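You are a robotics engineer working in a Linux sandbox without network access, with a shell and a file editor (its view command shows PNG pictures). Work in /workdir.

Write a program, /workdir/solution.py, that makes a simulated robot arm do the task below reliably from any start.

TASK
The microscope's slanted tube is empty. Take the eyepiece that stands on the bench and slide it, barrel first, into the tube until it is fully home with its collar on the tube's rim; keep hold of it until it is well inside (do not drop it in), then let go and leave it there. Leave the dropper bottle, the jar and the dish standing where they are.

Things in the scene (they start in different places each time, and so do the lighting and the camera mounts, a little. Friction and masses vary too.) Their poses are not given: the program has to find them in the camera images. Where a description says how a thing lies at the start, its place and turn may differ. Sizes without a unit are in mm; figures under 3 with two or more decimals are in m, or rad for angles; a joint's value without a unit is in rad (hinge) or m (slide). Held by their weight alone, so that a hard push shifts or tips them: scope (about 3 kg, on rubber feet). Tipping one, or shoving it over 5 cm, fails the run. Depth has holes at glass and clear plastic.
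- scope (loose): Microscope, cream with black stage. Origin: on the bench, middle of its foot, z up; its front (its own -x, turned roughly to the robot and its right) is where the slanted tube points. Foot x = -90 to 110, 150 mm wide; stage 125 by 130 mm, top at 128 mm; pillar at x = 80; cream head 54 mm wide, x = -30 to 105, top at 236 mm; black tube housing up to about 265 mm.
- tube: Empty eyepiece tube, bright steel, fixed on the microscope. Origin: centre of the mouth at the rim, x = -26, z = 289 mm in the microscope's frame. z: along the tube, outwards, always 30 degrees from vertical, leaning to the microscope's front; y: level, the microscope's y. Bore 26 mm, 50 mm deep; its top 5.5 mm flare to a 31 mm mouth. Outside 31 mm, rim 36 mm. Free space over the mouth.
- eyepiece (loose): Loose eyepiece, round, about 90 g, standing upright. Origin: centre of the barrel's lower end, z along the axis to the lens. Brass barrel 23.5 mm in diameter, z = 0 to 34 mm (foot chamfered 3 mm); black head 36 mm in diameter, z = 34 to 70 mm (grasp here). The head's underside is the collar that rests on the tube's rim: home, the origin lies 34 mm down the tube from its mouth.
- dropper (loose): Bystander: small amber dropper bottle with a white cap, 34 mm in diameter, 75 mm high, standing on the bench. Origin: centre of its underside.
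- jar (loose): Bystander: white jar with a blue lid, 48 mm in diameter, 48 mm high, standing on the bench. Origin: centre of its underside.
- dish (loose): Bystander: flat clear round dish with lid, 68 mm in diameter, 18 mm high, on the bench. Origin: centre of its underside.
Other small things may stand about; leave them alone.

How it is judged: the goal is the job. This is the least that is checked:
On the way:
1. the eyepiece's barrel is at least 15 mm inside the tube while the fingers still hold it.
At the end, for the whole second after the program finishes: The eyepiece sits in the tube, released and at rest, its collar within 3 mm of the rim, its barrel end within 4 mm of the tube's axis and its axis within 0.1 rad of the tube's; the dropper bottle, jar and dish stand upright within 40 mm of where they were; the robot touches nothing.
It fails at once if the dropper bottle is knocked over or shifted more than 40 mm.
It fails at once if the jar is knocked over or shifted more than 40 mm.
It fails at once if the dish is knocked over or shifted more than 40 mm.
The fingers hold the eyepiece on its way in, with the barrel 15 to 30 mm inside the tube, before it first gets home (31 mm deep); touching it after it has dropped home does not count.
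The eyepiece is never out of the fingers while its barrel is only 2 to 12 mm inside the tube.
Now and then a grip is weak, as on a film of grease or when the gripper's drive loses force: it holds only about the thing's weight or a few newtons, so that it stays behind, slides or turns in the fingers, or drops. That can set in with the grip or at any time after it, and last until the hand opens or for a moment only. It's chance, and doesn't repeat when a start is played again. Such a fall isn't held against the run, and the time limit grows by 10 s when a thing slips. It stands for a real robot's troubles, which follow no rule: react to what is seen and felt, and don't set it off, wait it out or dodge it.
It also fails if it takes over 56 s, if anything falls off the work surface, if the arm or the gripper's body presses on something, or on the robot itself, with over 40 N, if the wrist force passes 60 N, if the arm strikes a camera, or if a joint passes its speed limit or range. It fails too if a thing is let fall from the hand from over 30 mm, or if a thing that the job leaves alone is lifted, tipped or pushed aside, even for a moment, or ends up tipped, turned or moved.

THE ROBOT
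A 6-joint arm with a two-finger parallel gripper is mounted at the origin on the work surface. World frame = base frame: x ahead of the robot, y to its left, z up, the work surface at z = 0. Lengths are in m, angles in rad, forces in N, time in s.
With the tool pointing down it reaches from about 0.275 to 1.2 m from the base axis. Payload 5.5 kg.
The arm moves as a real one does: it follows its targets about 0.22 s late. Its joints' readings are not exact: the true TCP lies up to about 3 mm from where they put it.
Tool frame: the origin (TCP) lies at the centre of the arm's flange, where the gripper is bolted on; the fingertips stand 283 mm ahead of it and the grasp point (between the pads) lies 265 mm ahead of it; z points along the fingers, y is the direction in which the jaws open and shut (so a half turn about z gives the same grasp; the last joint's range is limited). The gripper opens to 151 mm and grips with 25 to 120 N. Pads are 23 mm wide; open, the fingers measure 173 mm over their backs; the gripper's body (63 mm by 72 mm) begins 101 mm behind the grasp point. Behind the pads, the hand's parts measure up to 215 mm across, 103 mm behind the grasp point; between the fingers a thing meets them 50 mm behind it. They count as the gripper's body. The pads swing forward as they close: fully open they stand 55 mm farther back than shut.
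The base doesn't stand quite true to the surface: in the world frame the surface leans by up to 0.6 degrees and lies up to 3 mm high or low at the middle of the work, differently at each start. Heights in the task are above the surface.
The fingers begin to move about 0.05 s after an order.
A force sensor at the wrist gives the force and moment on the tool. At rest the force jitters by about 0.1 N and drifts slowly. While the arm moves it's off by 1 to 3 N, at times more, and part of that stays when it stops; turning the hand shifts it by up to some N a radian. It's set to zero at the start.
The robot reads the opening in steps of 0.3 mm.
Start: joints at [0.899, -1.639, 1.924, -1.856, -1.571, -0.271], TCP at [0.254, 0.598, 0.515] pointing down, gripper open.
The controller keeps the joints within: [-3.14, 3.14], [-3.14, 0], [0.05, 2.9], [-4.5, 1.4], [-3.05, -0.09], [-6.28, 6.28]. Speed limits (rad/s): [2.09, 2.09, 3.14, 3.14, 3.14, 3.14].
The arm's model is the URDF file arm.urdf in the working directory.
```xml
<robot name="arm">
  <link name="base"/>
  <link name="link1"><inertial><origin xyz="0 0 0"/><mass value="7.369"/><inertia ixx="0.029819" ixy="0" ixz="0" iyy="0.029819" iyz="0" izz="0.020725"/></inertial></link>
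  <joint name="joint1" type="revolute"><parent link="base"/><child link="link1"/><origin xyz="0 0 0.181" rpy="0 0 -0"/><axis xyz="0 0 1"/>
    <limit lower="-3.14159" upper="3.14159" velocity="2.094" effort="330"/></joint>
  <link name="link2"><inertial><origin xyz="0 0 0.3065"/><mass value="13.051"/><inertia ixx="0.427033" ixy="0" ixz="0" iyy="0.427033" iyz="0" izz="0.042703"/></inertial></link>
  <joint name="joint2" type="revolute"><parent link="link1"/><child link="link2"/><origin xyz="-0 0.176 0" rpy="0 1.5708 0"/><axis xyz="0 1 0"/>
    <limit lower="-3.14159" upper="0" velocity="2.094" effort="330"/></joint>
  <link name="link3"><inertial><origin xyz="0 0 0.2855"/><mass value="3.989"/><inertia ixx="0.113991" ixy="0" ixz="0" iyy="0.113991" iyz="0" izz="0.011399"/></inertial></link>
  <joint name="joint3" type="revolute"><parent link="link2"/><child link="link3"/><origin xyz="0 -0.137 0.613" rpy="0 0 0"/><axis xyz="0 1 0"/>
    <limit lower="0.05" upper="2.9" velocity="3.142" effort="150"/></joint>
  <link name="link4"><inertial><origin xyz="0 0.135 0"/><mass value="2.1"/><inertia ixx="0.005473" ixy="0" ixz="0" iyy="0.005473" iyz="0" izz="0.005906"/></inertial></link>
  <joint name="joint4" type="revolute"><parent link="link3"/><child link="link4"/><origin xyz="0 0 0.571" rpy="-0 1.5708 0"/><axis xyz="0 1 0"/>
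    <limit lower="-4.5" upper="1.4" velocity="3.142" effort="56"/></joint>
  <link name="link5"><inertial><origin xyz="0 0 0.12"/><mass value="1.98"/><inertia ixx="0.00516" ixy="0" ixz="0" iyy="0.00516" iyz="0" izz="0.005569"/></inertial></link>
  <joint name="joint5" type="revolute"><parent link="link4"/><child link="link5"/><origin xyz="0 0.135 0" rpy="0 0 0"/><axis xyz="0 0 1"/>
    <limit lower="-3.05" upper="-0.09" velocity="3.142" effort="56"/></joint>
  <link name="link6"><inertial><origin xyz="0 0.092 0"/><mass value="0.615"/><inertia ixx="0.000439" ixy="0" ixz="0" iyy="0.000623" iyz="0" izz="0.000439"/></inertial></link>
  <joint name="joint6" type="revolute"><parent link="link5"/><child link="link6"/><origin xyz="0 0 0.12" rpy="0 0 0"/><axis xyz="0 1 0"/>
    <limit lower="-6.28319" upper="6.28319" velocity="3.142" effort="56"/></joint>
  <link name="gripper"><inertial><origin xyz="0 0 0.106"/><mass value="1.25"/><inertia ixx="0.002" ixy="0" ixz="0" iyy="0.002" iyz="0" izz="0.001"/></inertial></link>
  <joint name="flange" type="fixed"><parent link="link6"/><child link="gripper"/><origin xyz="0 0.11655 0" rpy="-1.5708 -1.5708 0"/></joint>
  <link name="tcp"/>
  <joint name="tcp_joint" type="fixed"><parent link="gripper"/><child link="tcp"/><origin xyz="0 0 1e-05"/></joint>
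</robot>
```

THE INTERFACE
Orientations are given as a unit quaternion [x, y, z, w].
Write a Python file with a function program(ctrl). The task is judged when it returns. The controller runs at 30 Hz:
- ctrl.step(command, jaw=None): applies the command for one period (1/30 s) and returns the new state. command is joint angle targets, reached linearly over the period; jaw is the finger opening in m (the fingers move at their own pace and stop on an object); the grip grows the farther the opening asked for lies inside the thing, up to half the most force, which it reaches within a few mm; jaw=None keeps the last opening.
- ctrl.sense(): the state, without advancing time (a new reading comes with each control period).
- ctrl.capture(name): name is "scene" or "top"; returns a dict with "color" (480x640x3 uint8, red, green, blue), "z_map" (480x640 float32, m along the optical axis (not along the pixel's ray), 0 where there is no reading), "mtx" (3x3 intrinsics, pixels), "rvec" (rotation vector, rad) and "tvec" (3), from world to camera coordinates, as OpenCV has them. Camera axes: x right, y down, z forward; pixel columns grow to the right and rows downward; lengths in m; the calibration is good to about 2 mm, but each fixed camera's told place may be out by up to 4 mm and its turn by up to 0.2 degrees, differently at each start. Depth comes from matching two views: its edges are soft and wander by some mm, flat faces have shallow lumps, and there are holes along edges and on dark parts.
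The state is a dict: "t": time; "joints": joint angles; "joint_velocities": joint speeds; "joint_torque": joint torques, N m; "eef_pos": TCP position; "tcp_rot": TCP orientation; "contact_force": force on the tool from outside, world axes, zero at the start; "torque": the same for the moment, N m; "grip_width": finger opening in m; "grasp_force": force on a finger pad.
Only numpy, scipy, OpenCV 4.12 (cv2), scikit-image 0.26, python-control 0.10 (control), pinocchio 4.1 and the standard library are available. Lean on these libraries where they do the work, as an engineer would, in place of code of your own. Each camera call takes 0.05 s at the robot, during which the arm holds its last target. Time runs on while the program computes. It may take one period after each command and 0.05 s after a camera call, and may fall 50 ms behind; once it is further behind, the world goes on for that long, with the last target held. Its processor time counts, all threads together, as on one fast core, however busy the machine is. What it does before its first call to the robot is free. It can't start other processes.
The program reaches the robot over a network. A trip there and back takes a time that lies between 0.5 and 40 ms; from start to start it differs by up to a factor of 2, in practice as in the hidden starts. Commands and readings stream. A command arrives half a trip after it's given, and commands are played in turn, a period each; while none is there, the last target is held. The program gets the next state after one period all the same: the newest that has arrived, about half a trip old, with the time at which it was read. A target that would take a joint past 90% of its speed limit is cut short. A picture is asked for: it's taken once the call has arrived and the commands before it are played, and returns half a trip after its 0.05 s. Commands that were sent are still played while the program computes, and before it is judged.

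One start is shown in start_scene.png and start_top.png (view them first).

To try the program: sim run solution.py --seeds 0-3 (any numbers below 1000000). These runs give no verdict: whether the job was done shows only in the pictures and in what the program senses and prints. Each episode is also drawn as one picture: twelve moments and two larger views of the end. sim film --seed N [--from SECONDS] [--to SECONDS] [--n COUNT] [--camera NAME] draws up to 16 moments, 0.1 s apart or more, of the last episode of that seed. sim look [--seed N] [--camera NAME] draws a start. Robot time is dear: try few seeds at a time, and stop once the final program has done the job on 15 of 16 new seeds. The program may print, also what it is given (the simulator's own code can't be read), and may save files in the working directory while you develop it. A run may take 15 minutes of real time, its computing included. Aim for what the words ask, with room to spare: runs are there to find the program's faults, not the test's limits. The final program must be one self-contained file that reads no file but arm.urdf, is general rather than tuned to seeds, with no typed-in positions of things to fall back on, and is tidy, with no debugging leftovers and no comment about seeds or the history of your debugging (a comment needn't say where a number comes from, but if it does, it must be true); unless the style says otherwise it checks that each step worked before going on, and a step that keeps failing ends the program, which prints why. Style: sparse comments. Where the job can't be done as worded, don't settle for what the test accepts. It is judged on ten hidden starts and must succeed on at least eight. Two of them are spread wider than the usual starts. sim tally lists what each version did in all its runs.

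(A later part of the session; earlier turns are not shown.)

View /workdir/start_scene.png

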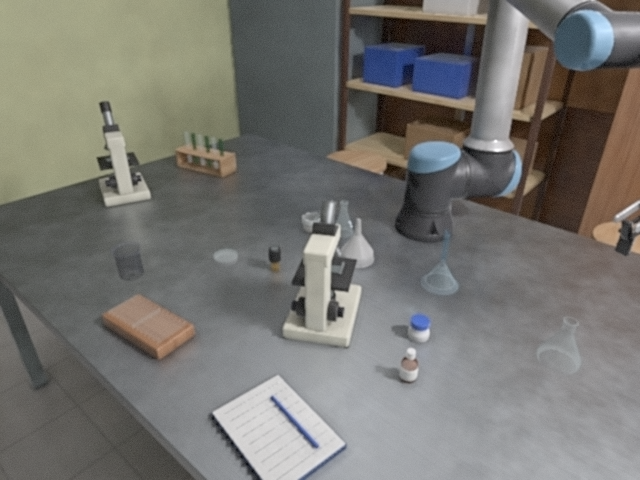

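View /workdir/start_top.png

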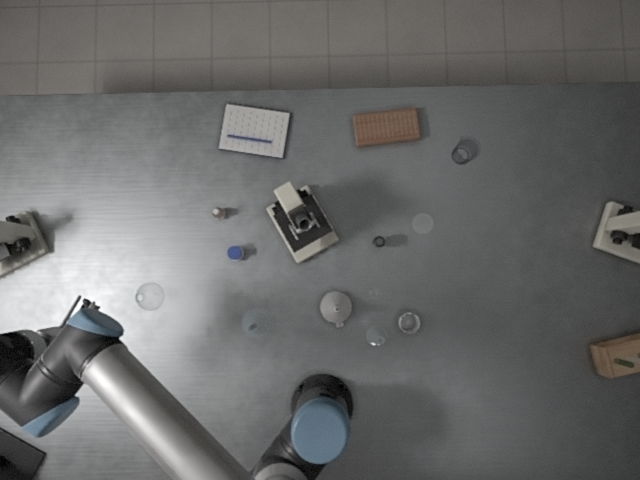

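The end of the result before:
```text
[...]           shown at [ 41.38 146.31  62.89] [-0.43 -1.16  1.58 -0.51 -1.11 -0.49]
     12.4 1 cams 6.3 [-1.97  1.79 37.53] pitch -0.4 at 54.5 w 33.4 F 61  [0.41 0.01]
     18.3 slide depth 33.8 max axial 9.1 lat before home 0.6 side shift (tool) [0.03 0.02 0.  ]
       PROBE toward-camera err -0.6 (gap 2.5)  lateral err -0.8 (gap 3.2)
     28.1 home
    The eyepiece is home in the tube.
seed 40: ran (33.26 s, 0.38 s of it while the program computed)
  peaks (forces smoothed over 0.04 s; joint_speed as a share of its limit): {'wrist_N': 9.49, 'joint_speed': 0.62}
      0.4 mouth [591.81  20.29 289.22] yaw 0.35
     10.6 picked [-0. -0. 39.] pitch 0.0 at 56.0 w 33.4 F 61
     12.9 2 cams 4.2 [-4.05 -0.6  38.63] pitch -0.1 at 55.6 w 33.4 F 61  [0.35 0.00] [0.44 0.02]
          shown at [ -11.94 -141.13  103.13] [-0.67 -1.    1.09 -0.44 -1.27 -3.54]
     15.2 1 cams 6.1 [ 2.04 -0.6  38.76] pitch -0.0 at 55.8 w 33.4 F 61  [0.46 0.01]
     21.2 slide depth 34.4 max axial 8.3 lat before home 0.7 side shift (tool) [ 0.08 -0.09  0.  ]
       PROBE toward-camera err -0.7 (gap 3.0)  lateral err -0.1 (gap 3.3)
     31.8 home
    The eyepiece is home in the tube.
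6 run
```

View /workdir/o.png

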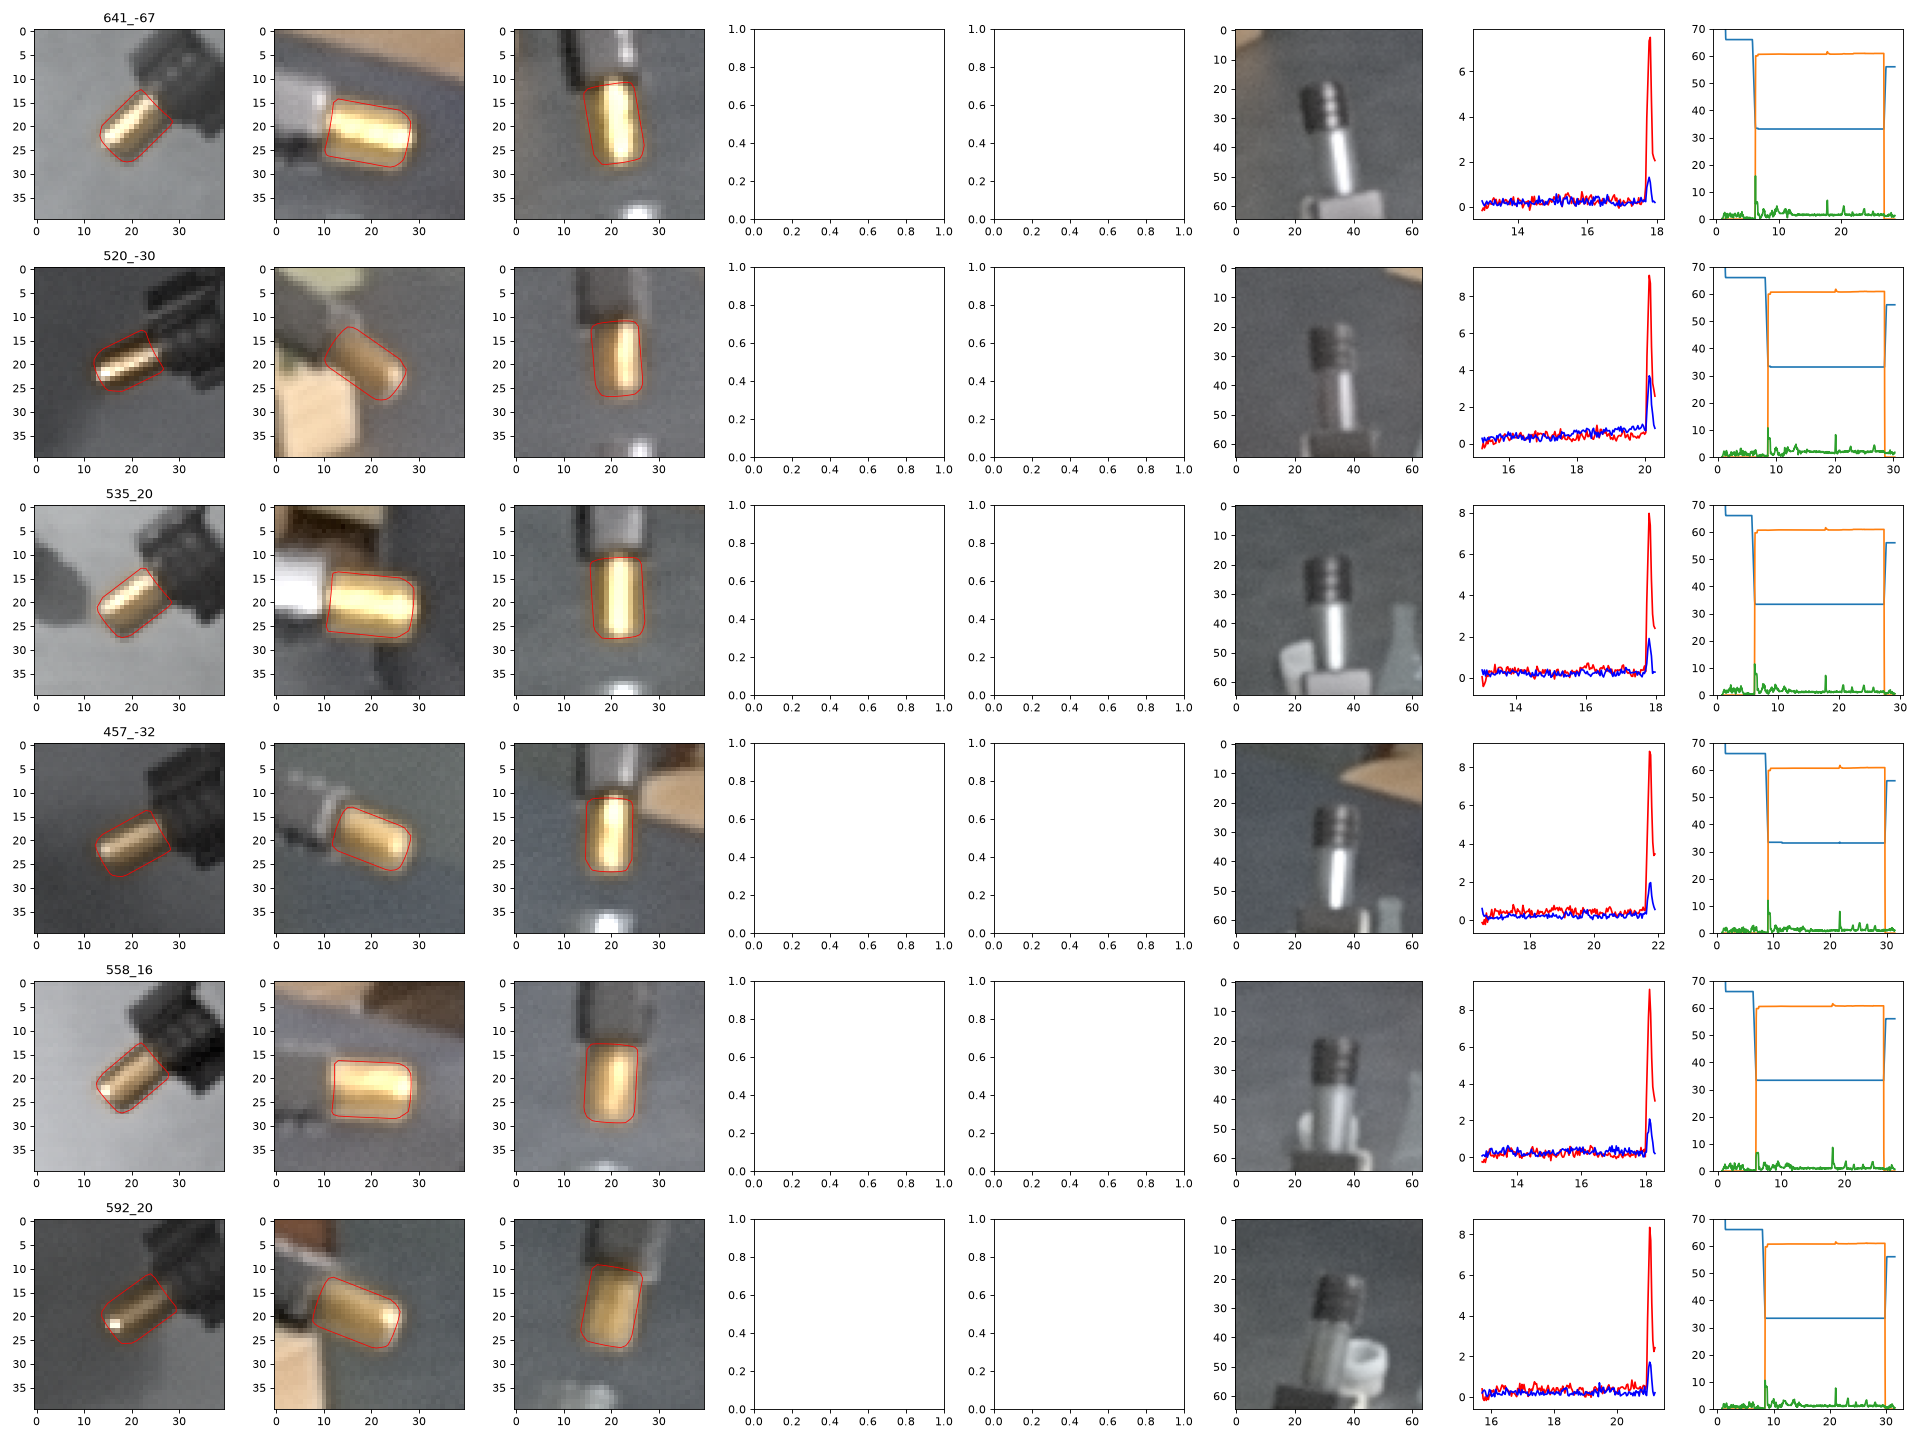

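```bash
cd /workdir; python - <<'E'
import re,ast
t=open('solution.py').read()
names=set()
for n in ast.walk(ast.parse(t)):
    if isinstance(n,(ast.FunctionDef,ast.ClassDef)):names.add(n.name)
    if isinstance(n,ast.Name) and isinstance(n.ctx,ast.Store):names.add(n.id)
print([n for n in names if len(re.findall(r'\b'+n+r'\b',t))<2]);print(len(t.splitlines()),max(map(len,t.splitlines())))
E
sed -n '1,/^# -* the arm/p' solution.py | sed -n '1,80p;225,400p'
```

```bash
cd /workdir; md5sum solution.py; sim run solution.py --seeds 1000-1007 | tee f1.txt
```

```text
['program']
1111 119
"""Pick up the eyepiece and slide it into the microscope's slanted tube.

The microscope's outline is fitted in both cameras, which also makes the cameras agree.
The held barrel is then measured in the same cameras, so their errors and the arm's cancel.
The jaws close along the scene camera's line of sight at the tube: that camera thus sees
any slide or turn in the fingers. The wrist force guides the last millimetres.
"""
import itertools
import operator
from dataclasses import dataclass

import cv2
import numpy as np
import pinocchio as pin
from scipy import ndimage
from scipy.optimize import least_squares
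from scipy.spatial import cKDTree

DT = 1 / 30
X, Y, Z = np.eye(3)

GRASP_POINT, WRIST_TO_GRASP = 0.265, 0.3816
JAW_OPEN, JAW_RELEASE, SQUEEZE = 0.066, 0.056, 0.011
TRAVEL_Z, WRIST_ROOM = 0.39, 0.215
JOINT_LOW = np.array([-1.75, -3.0, 0.2, -4.35, -2.85, -6.1])
JOINT_HIGH = np.array([2.0, -0.15, 2.75, 1.25, -0.3, 6.1])

BARREL_R, BARREL_L, CHAMFER = 0.01175, 0.034, 0.003
HEAD_R, HEAD_MID, EYEPIECE_L = 0.018, 0.052, 0.070
GRIP_AT = 0.056
LOOK_GAP, START_GAP, NEARLY_HOME = 0.022, 0.006, 0.026

MOUTH = np.array([-0.026, 0, 0.289])
AIM_TRIM = np.array([0.0004, 0, 0.0013])  # the cameras' mean aiming error, found by touch
TUBE_AXIS = np.array([-0.5, 0, np.sqrt(0.75)])
# Foot, stage, head, pillar: x, y and z ranges, edge rounding; then bright (1) or dark (-1).
SCOPE_BOXES = 1e-3 * np.array([[-90, 110, -75, 75, 2, 36, 7],
                               [-62.5, 62.5, -65, 65, 117, 128, 1],
                               [-30, 105, -27, 27, 199, 236, 7],
                               [57.5, 102, -23.5, 23.5, 34, 200, 4]])
SCOPE_SHADES = (1, -1, 1, 1)
HOUSING_BACK = 0.033
# Housing, tube, knobs and objectives, which only hide edges.
SCOPE_CLUTTER = 1e-3 * np.array([[-40, 34, -24, 24, 236, 265], [-45, -5, -18, 18, 260, 298],
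                                 [55, 105, -62, 62, 50, 100], [-30, 30, -25, 25, 140, 200]])


class Fault(Exception):
    """A step failed and the job may be tried again."""


class Stop(Exception):
    """The job cannot go on."""


first = operator.itemgetter(0)


def unit(v):
    return v / np.linalg.norm(v, axis=-1, keepdims=True)


def turn(axis, angle):
    return pin.exp3(np.asarray(axis, float) * angle)


def angle_between(a, b):
    return np.linalg.norm(pin.log3(a.T @ b))


def pointing_down(R):
    """The least turn of a hand's rotation that makes it point straight down."""
    return pin.Quaternion.FromTwoVectors(R[:, 2].copy(), -Z).matrix() @ R


def smooth(u):
    return u ** 3 * (10 - 15 * u + 6 * u * u)


# ---------------------------------------------------------------- vision

def scope_frame(x):
    up = unit(np.r_[-x[4:6], 1])
    left = unit(np.cross(up, [np.cos(x[3]), np.sin(x[3]), 0]))
    return np.c_[np.cross(left, up), left, up], x[:3]


def fit_scope(views, rough, slope):
    """The microscope's frame and a correction for each of the top and scene cameras."""
    # Place, yaw and bench slope; then per camera: shift, turn and the bloom of bright edges.
    prior = np.r_[rough[:2], (rough[:2] - [0.55, 0]) @ slope, rough[2], slope, np.zeros(14)]
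    sigma = np.r_[0.02, 0.02, 0.002, 0.2, 0.003, 0.003, np.tile([0.003] * 3 + [0.002] * 3 + [0.3], 2)]
    x = prior.copy()

    def edges(i, reach, search):
        R, origin = scope_frame(x)
        view, fix = views[i], x[6 + 7 * i:]
        points, outward, shades = scope_outline((view.eye - origin) @ R)
        uv = view.project(points @ R.T + origin, fix)
        normals = unit(view.project((points + 1e-3 * outward) @ R.T + origin, fix) - uv)
        if search:
            shifts = np.array(list(itertools.product(range(-14, 15), repeat=2)))[:, None]
            step = (sample(view.gray, uv - 1.5 * normals + shifts, 0)
                    - sample(view.gray, uv + 1.5 * normals + shifts, 0))
            uv = uv + shifts[np.clip(step * shades, -40, 40).sum(1).argmax()]
        return points, normals, shades, *find_edges(view.gray, uv, normals, shades, reach)

    def misses(x):
        R, origin = scope_frame(x)
        for i, (points, normals, shades, found, weights) in enumerate(seen):
            uv = views[i].project(points @ R.T + origin, x[6 + 7 * i:])
            yield ((uv - found) * normals).sum(1) + x[12 + 7 * i] * shades, weights

    def residuals(x):
        return np.concatenate([soften(m, 0.4) * w / 0.7 for m, w in misses(x)] + [(x - prior) / sigma])

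    for stage, (cameras, reach) in enumerate([(1, 4), (1, 2), (2, 2.5), (2, 1.5), (2, 1.5)]):
        seen = [edges(i, reach, search=(stage, i) == (2, 1)) for i in range(cameras)]
        x = least_squares(residuals, x, x_scale=sigma, max_nfev=10, ftol=1e-4).x
    if min(np.mean((abs(m) < 0.8) & (w > 0)) for m, w in misses(x)) < 0.4:
        raise Fault("the microscope's outline does not fit the pictures")
    return scope_frame(x), (x[6:12], x[13:19])


class BarrelPatch:
    """Explains the colour in part of a picture as a brass barrel before a known background."""

    def __init__(self, view, background, centre, half=20):
        self.view = view
        u, v = np.rint(view.project(centre)).astype(int).clip(half, np.array(view.gray.shape[::-1]) - half)
        box = np.s_[v - half:v + half, u - half:u + half]
        self.uv = np.dstack(np.meshgrid(np.arange(u - half, u + half), np.arange(v - half, v + half)))
        self.gray, self.behind = view.gray[box] / 100, background[box]
        self.chroma = view.chroma[box][2:-2, 2:-2].reshape(-1, 2)
        self.scale = np.sqrt(np.mean((self.chroma - np.median(self.chroma, axis=0)) ** 2)) + 1

    def cover(self, centre, up):
        """How much of each pixel is barrel, and how much is head or fingers."""
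        view = self.view
        toward = unit(view.eye - centre)
        cos = up @ toward
        sin = np.sqrt(max(1 - cos * cos, 1e-4))
        across = unit(np.cross(up, toward))
        uv = view.project(np.array([centre, centre + 1e-3 * across, centre + 1e-3 * np.cross(toward, across)]))
        to_metres = 1e-3 * np.linalg.inv(uv[1:] - uv[0])
        pixel = np.linalg.norm(to_metres[0])
        s, h = np.moveaxis((self.uv - uv[0]) @ to_metres, -1, 0)
        h = h + BARREL_L / 2 * sin

        def bulge(radius):
            return np.sqrt(np.maximum(radius ** 2 - s * s, 0))

        def inside(distance):
            return np.clip(distance / pixel / 1.5 + 0.5, 0, 1)

        tip = np.clip(abs(s) - BARREL_R + CHAMFER, 0, CHAMFER) * sin - abs(cos) * bulge(BARREL_R - CHAMFER / 2)
        collar = BARREL_L * sin - cos * bulge(HEAD_R if cos > 0 else BARREL_R)
        barrel = inside(BARREL_R - abs(s)) * inside(h - tip) * inside(collar - h)
        return barrel, inside(h - collar) * inside(HEAD_R + 0.003 - abs(s))

    def explain(self, barrel, head):
        rest = np.clip(1 - barrel - head, 0, 1)
        terms = np.dstack([barrel, barrel * self.gray, head, rest, rest[..., None] * self.behind])
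        # Colour is more blurred than brightness in these cameras.
        terms = cv2.GaussianBlur(terms * self.gray[..., None], (0, 0), 1.7)[2:-2, 2:-2].reshape(-1, 6)
        gains = np.linalg.solve(terms.T @ terms + 1e-3 * np.eye(6), terms.T @ self.chroma)
        brass = (terms[:, :2] @ gains[:2]).mean(1).sum() / (terms[:, 0].sum() * 100 + 1e-6)
        return (terms @ gains - self.chroma).ravel() / self.scale, brass

    def misfit(self, centre, up):
        return self.explain(*self.cover(centre, up))[0]

    def shows_barrel(self, centre, up):
        barrel, head = self.cover(centre, up)
        misfit, brass = self.explain(barrel, head)
        without = self.explain(0 * barrel, head)[0]
        return brass > 0.17 and misfit @ misfit < 0.7 * (without @ without)


def new_brass(view, background):
    """How much more yellow each pixel is than in the background."""
    return cv2.GaussianBlur((view.chroma - background * view.gray[..., None]).mean(2), (0, 0), 1.5)


def find_standing(view, cloud, height, bench_z):
    """The origin of an upright eyepiece in the top view: a dark post about 70 mm high."""
    raised = (height > 0.03) & over_bench(cloud)
    raised |= ~view.valid & ndimage.binary_closing(raised, np.ones((7, 7)))
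    labels, _ = ndimage.label(ndimage.binary_fill_holes(raised))
    found = []
    for label, box in enumerate(ndimage.find_objects(labels), 1):
        mask = labels[box] == label
        if not 50 < mask.sum() < 300 or not 0.047 < np.percentile(height[box][mask & view.valid[box]], 90) < 0.09:
            continue
        uv = np.array(ndimage.center_of_mass(mask))[::-1] + [box[1].start, box[0].start]
        bench = np.median(cv2.getRectSubPix(view.rgb.astype(np.uint8), (37, 37), tuple(uv)), axis=(0, 1)) + 1
        colours = view.rgb[box][mask] / bench
        paleness = np.median(colours.max(1)) + 2 * np.ptp(colours, axis=1).mean()
        if paleness < 0.87:
            found.append((paleness, *uv))
    if not found:
        return None
    uv = np.array(min(found)[1:])
    head = view.at_height(uv, bench_z(view.at_height(uv, HEAD_MID)) + HEAD_MID)

    angles = np.linspace(0, 2 * np.pi, 48, endpoint=False)
    outward = np.c_[np.cos(angles), np.sin(angles), 0 * angles]
    far_side = outward @ (head - view.eye) > 0
    rim = np.where(far_side[:, None], (HEAD_R - 0.001) * outward + 0.016 * Z, HEAD_R * outward - 0.016 * Z)
    for reach in (4, 2.5, 1.5):
        uv = view.project(head + rim)
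        normals = unit(view.project(head + rim + 1e-3 * outward) - uv)
        edges, weights = find_edges(view.gray, uv, normals, -np.ones(len(uv)), reach)

        def residuals(x):
            miss = ((view.project(head + rim + [x[0], x[1], 0]) - edges) * normals).sum(1)
            return np.r_[soften(miss, 0.5) * np.sqrt(weights), x / 0.01]

        head = head + np.r_[least_squares(residuals, np.zeros(2), x_scale=1e-3).x, 0]
    return head - HEAD_MID * Z


def find_fallen(view, cloud, height, bench_z, background):
    """The origin and axis of an eyepiece on its side or on its head, from newly seen brass."""
    nearby = ndimage.maximum_filter(height, 7)
    yellow = np.minimum(new_brass(view, background), new_brass(view, np.median(background[::8, ::8], axis=(0, 1))))
    score = yellow * ((nearby > 0.01) & (nearby < 0.1) & within_reach(cloud) & view.valid)
    headings = np.linspace(0, 2 * np.pi, 72, endpoint=False)
    ups = np.c_[np.cos(headings), np.sin(headings), 0 * headings]
    spots = np.array(list(itertools.product((0.023, 0.031, 0.039, 0.047), (-0.012, 0, 0.012))))
    for _ in range(5):
        v, u = np.unravel_index(score.argmax(), score.shape)
        if score[v, u] < 0.1 * view.gray[v, u] + 2:
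            break
        cv2.circle(score, (int(u), int(v)), 10, 0, -1)
        centre = view.at_height([u, v], HEAD_R)
        support = np.percentile(sample(height, view.project(centre + 0.03 * ups), 0), 30)
        floor = bench_z(centre) + (support if support > 0.007 else 0)
        if height[v - 2:v + 3, u - 2:u + 3].max() - support > 0.05:
            centre = view.at_height([u, v], floor + EYEPIECE_L - BARREL_L / 2)
            patch = BarrelPatch(view, background, centre, 14)
            shift = least_squares(lambda x: patch.misfit(centre + np.r_[x, 0], -Z), np.zeros(2),
                                  x_scale=1e-3, max_nfev=10).x
            centre = centre + np.r_[shift, 0]
            if patch.shows_barrel(centre, -Z):
                return centre + BARREL_L / 2 * Z, -Z
        centre = view.at_height([u, v], floor + HEAD_R)
        head = spots[:, :1, None] * ups + spots[:, 1:, None] * np.cross(Z, ups)
        uv = view.project(centre + head)
        around = np.median(sample(view.gray, view.project(centre + 0.07 * ups)))
        dark = ndimage.gaussian_filter1d(1 - sample(view.gray, uv).mean(0) / around, 2, mode="wrap")
        raised = sample(np.where(view.valid, height - support, 0.02), uv).clip(0, 0.036).mean(0)
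        best = (dark + raised / 0.04).argmax()
        if dark[best] < 0.1 or raised[best] < 0.012:
            continue
        patch = BarrelPatch(view, background, centre, 14)
```

```text
944f5c007b66d226c44a7afbfbbbca48  solution.py
seed 1000: ran (22.07 s, 0.47 s of it while the program computed)
  peaks (forces smoothed over 0.04 s; joint_speed as a share of its limit): {'wrist_N': 8.47, 'joint_speed': 0.54}
  printed:
    The eyepiece is home in the tube.
seed 1001: ran (21.1 s, 0.26 s of it while the program computed)
  peaks (forces smoothed over 0.04 s; joint_speed as a share of its limit): {'wrist_N': 8.26, 'joint_speed': 0.49}
  printed:
    The eyepiece is home in the tube.
seed 1002: ran (21.72 s, 0.26 s of it while the program computed)
  peaks (forces smoothed over 0.04 s; joint_speed as a share of its limit): {'wrist_N': 7.9, 'joint_speed': 0.57}
  printed:
    The eyepiece is home in the tube.
seed 1003: ran (21.74 s, 0.33 s of it while the program computed)
  peaks (forces smoothed over 0.04 s; joint_speed as a share of its limit): {'wrist_N': 8.67, 'joint_speed': 0.56}
  printed:
    The eyepiece is home in the tube.
seed 1004: ran (24.16 s, 0.53 s of it while the program computed)
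  peaks (forces smoothed over 0.04 s; joint_speed as a share of its limit): {'wrist_N': 6.88, 'joint_speed': 0.61}
  printed:
    The eyepiece is home in the tube.
seed 1005: ran (21.71 s, 0.42 s of it while the program computed)
  peaks (forces smoothed over 0.04 s; joint_speed as a share of its limit): {'wrist_N': 8.35, 'joint_speed': 0.58}
  printed:
    The eyepiece is home in the tube.
seed 1006: ran (23.4 s, 0.46 s of it while the program computed)
  peaks (forces smoothed over 0.04 s; joint_speed as a share of its limit): {'wrist_N': 11.73, 'joint_speed': 0.58}
  printed:
    The grip is weak; gripping again.
    The eyepiece is home in the tube.
seed 1007: ran (22.1 s, 0.51 s of it while the program computed)
  peaks (forces smoothed over 0.04 s; joint_speed as a share of its limit): {'wrist_N': 9.26, 'joint_speed': 0.57}
  printed:
    The eyepiece is home in the tube.
seed 1000 drawn, picture: /workdir/pics/film_63_1000.png
seed 1001 drawn, picture: /workdir/pics/film_63_1001.png
seed 1002 drawn, picture: /workdir/pics/film_63_1002.png
seed 1003 drawn, picture: /workdir/pics/film_63_1003.png
seed 1004 drawn, picture: /workdir/pics/film_63_1004.png
seed 1005 drawn, picture: /workdir/pics/film_63_1005.png
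seed 1006 drawn, picture: /workdir/pics/film_63_1006.png
seed 1007 drawn, picture: /workdir/pics/film_63_1007.png
8 run
```

```bash
cd /workdir; sim run solution.py --seeds 1008-1015 | grep -v drawn; python - <<'E'
import cv2,glob,numpy as np
rows=[];T=[]
for s in range(1000,1016):
    im=cv2.imread(glob.glob(f'pics/film_*_{s}.png')[0])
    a=cv2.resize(im[675+110:675+400,600+110:600+460],None,fx=1.4,fy=1.4,interpolation=cv2.INTER_CUBIC);cv2.putText(a,str(s),(5,20),0,.7,(0,255,255),2);rows.append(a)
cv2.imwrite('o.png',np.vstack([np.hstack(rows[i:i+4]) for i in range(0,16,4)]))
E
sim tally | tail -8; md5sum solution.py
```

View /workdir/o.png

```text
seed 1008: ran (21.8 s, 0.52 s of it while the program computed)
  peaks (forces smoothed over 0.04 s; joint_speed as a share of its limit): {'wrist_N': 9.17, 'joint_speed': 0.49}
  printed:
    The eyepiece is home in the tube.
seed 1009: ran (22.42 s, 0.47 s of it while the program computed)
  peaks (forces smoothed over 0.04 s; joint_speed as a share of its limit): {'wrist_N': 8.23, 'joint_speed': 0.51}
  printed:
    The eyepiece is home in the tube.
seed 1010: ran (24.93 s, 0.49 s of it while the program computed)
  peaks (forces smoothed over 0.04 s; joint_speed as a share of its limit): {'wrist_N': 8.6, 'joint_speed': 0.63}
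  printed:
    The eyepiece is home in the tube.
seed 1011: ran (25.0 s, 0.42 s of it while the program computed)
  peaks (forces smoothed over 0.04 s; joint_speed as a share of its limit): {'wrist_N': 8.18, 'joint_speed': 0.62}
  printed:
    The eyepiece is home in the tube.
seed 1012: ran (22.53 s, 0.76 s of it while the program computed)
  peaks (forces smoothed over 0.04 s; joint_speed as a share of its limit): {'wrist_N': 7.18, 'joint_speed': 0.61}
  printed:
    The eyepiece is home in the tube.
seed 1013: ran (22.32 s, 0.66 s of it while the program computed)
  peaks (forces smoothed over 0.04 s; joint_speed as a share of its limit): {'wrist_N': 7.87, 'joint_speed': 0.59}
  printed:
    The eyepiece is home in the tube.
seed 1014: ran (22.44 s, 0.67 s of it while the program computed)
  peaks (forces smoothed over 0.04 s; joint_speed as a share of its limit): {'wrist_N': 9.47, 'joint_speed': 0.59}
  printed:
    The eyepiece is home in the tube.
seed 1015: ran (22.93 s, 0.65 s of it while the program computed)
  peaks (forces smoothed over 0.04 s; joint_speed as a share of its limit): {'wrist_N': 8.61, 'joint_speed': 0.6}
  printed:
    The eyepiece is home in the tube.
8 run
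version 19, dev.py: 1 runs, on seeds 32; peak wrist force 36 N, highest fall 0 mm, largest shift of a thing to be left alone 0 mm
version 20, dev.py: 1 runs, on seeds 32; peak wrist force 10 N, highest fall 0 mm, largest shift of a thing to be left alone 0 mm
version 21, dev.py: 1 runs, on seeds 31; peak wrist force 10 N, highest fall 302 mm, largest shift of a thing to be left alone 9 mm
version 22, dev.py: 1 runs, on seeds 31; peak wrist force 10 N, highest fall 512 mm, largest shift of a thing to be left alone 340 mm
version 23, dev.py: 1 runs, on seeds 33; peak wrist force 8 N, highest fall 581 mm, largest shift of a thing to be left alone 0 mm
version 24, dev.py: 1 runs, on seeds 34; peak wrist force 8 N, highest fall 143 mm, largest shift of a thing to be left alone 0 mm
version 25, dev.py: 6 runs, on seeds 35-40; peak wrist force 10 N, highest fall 0 mm, largest shift of a thing to be left alone 0 mm
version 26, solution.py as it stands: 16 runs, on seeds 1000-1015; peak wrist force 12 N, highest fall 0 mm, largest shift of a thing to be left alone 0 mm
944f5c007b66d226c44a7afbfbbbca48  solution.py
```

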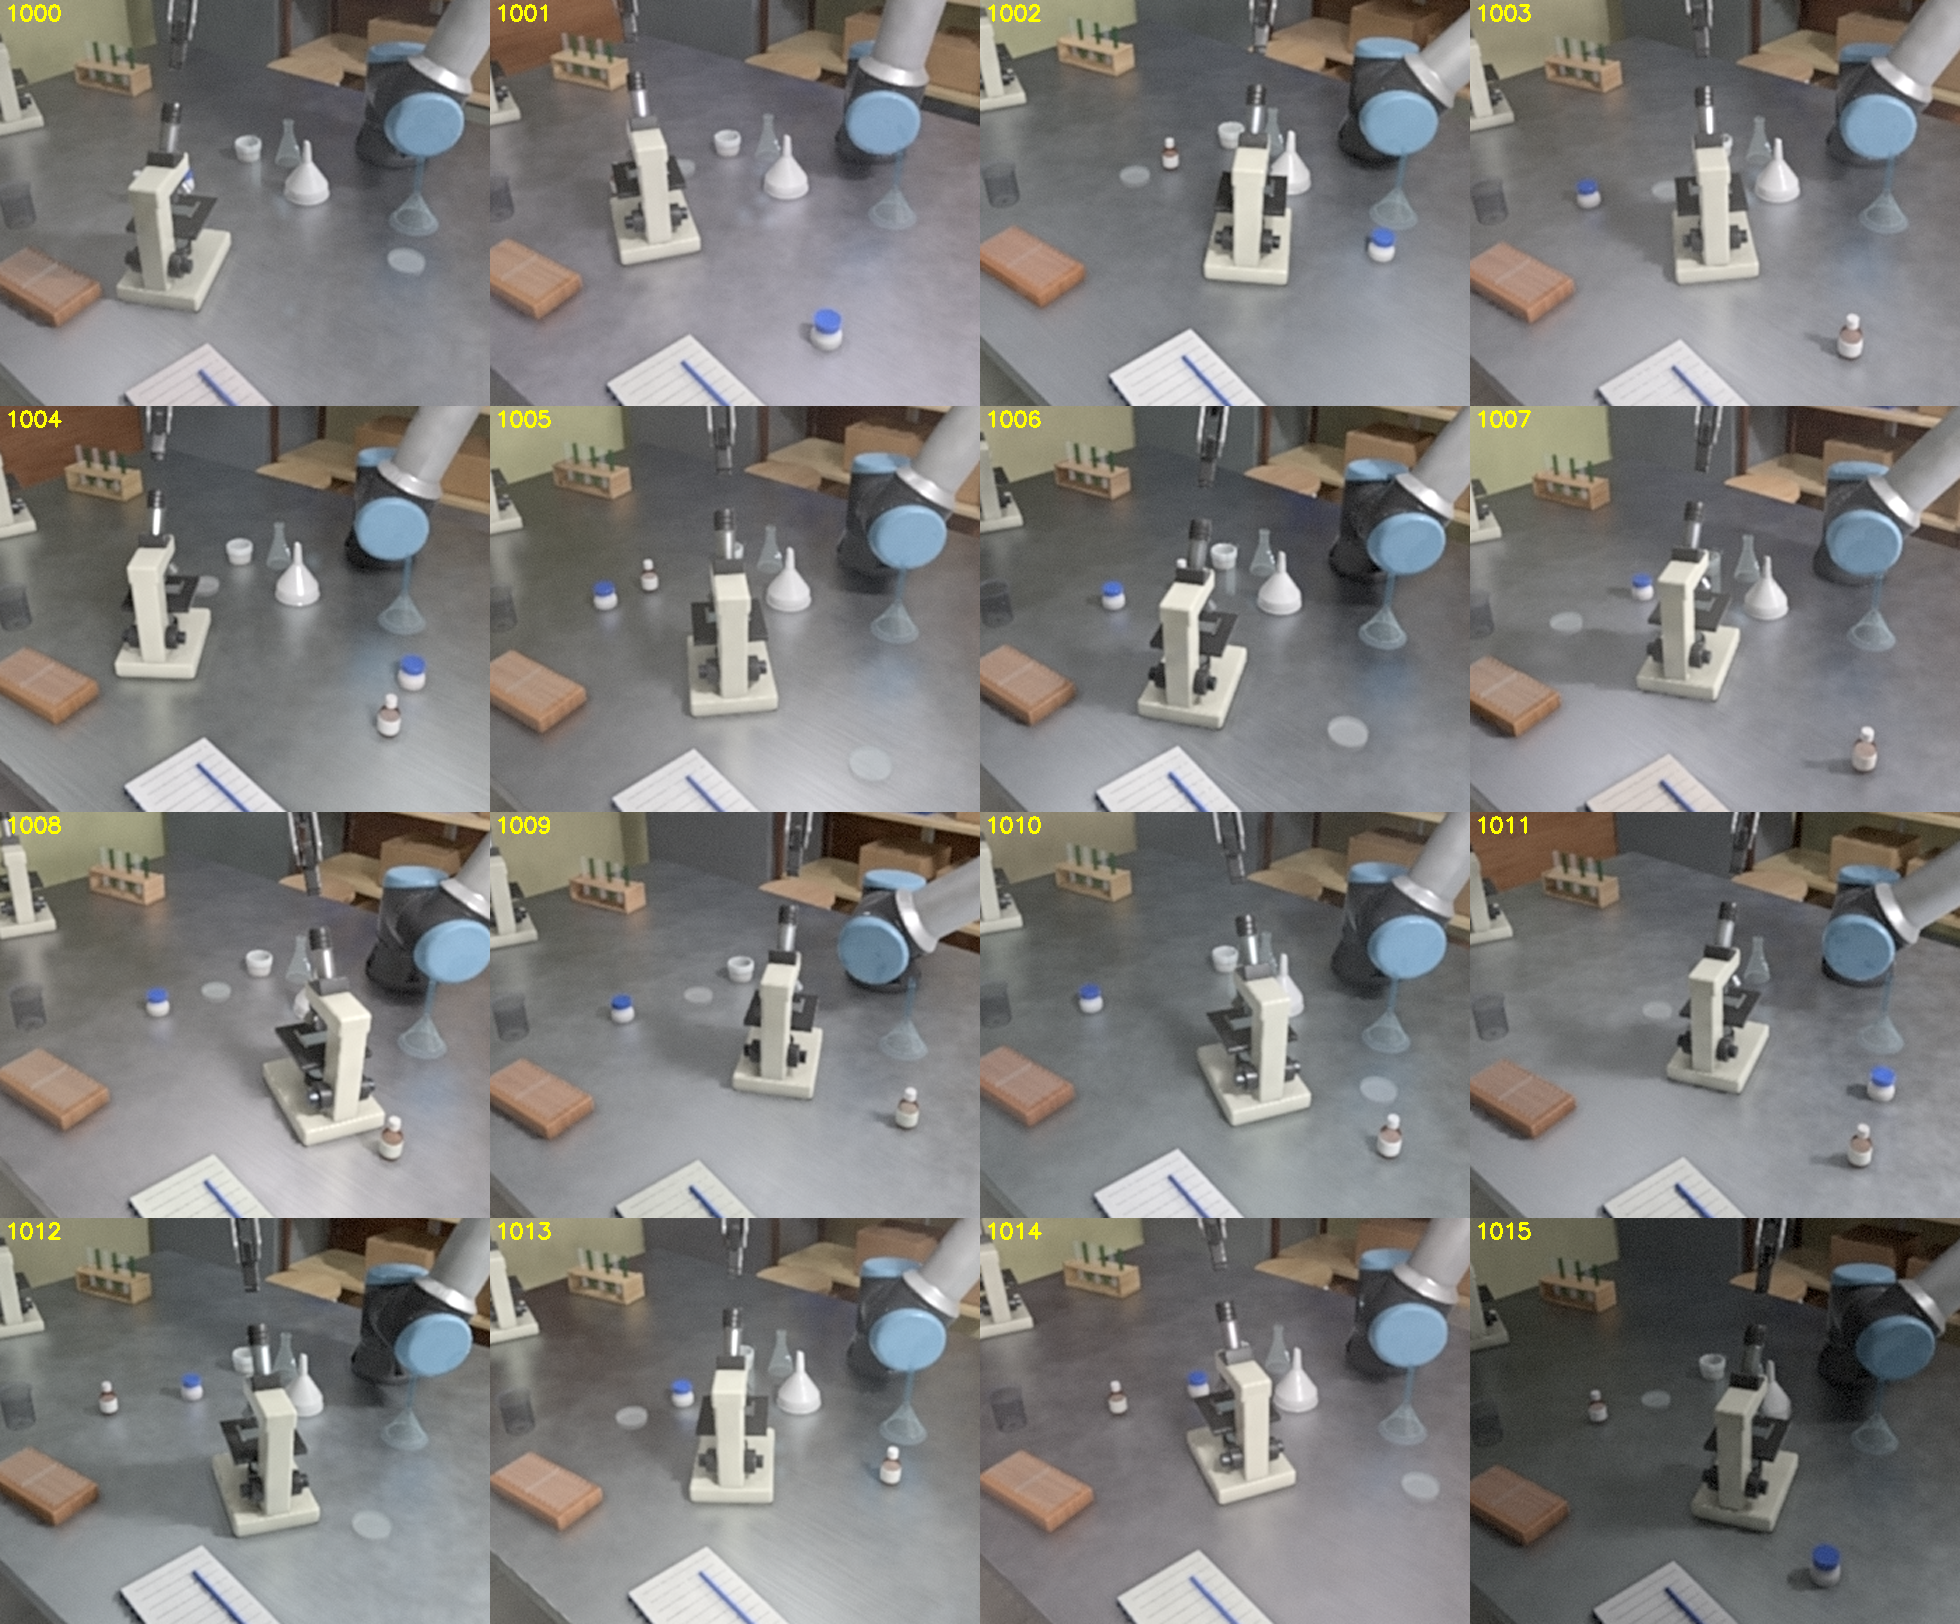

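```bash
cd /workdir; sim tally; mkdir -p dev; mv v*.py inj_*.py per*.py mot.py exp.py cap.py dev.py dev_tail.py off.py show.py t?.txt l.txt f1.txt o*.png dev/; rm -rf data __pycache__; ls
```

```text
versions 1-14: 39 runs
version 15, dev.py: 1 runs, on seeds 0; peak wrist force 31 N, highest fall 2 mm, largest shift of a thing to be left alone 0 mm
version 16, dev.py: 1 runs, on seeds 26; peak wrist force 9 N, highest fall 0 mm, largest shift of a thing to be left alone 0 mm
version 17, dev.py: 1 runs, on seeds 30; peak wrist force 11 N, highest fall 758 mm, largest shift of a thing to be left alone 0 mm
version 18, dev.py: 1 runs, on seeds 31; peak wrist force 10 N, highest fall 18 mm, largest shift of a thing to be left alone 0 mm
version 19, dev.py: 1 runs, on seeds 32; peak wrist force 36 N, highest fall 0 mm, largest shift of a thing to be left alone 0 mm
version 20, dev.py: 1 runs, on seeds 32; peak wrist force 10 N, highest fall 0 mm, largest shift of a thing to be left alone 0 mm
version 21, dev.py: 1 runs, on seeds 31; peak wrist force 10 N, highest fall 302 mm, largest shift of a thing to be left alone 9 mm
version 22, dev.py: 1 runs, on seeds 31; peak wrist force 10 N, highest fall 512 mm, largest shift of a thing to be left alone 340 mm
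version 23, dev.py: 1 runs, on seeds 33; peak wrist force 8 N, highest fall 581 mm, largest shift of a thing to be left alone 0 mm
version 24, dev.py: 1 runs, on seeds 34; peak wrist force 8 N, highest fall 143 mm, largest shift of a thing to be left alone 0 mm
version 25, dev.py: 6 runs, on seeds 35-40; peak wrist force 10 N, highest fall 0 mm, largest shift of a thing to be left alone 0 mm
version 26, solution.py as it stands: 16 runs, on seeds 1000-1015; peak wrist force 12 N, highest fall 0 mm, largest shift of a thing to be left alone 0 mm
arm.urdf
dev
pics
solution.py
start_scene.png
start_top.png
```

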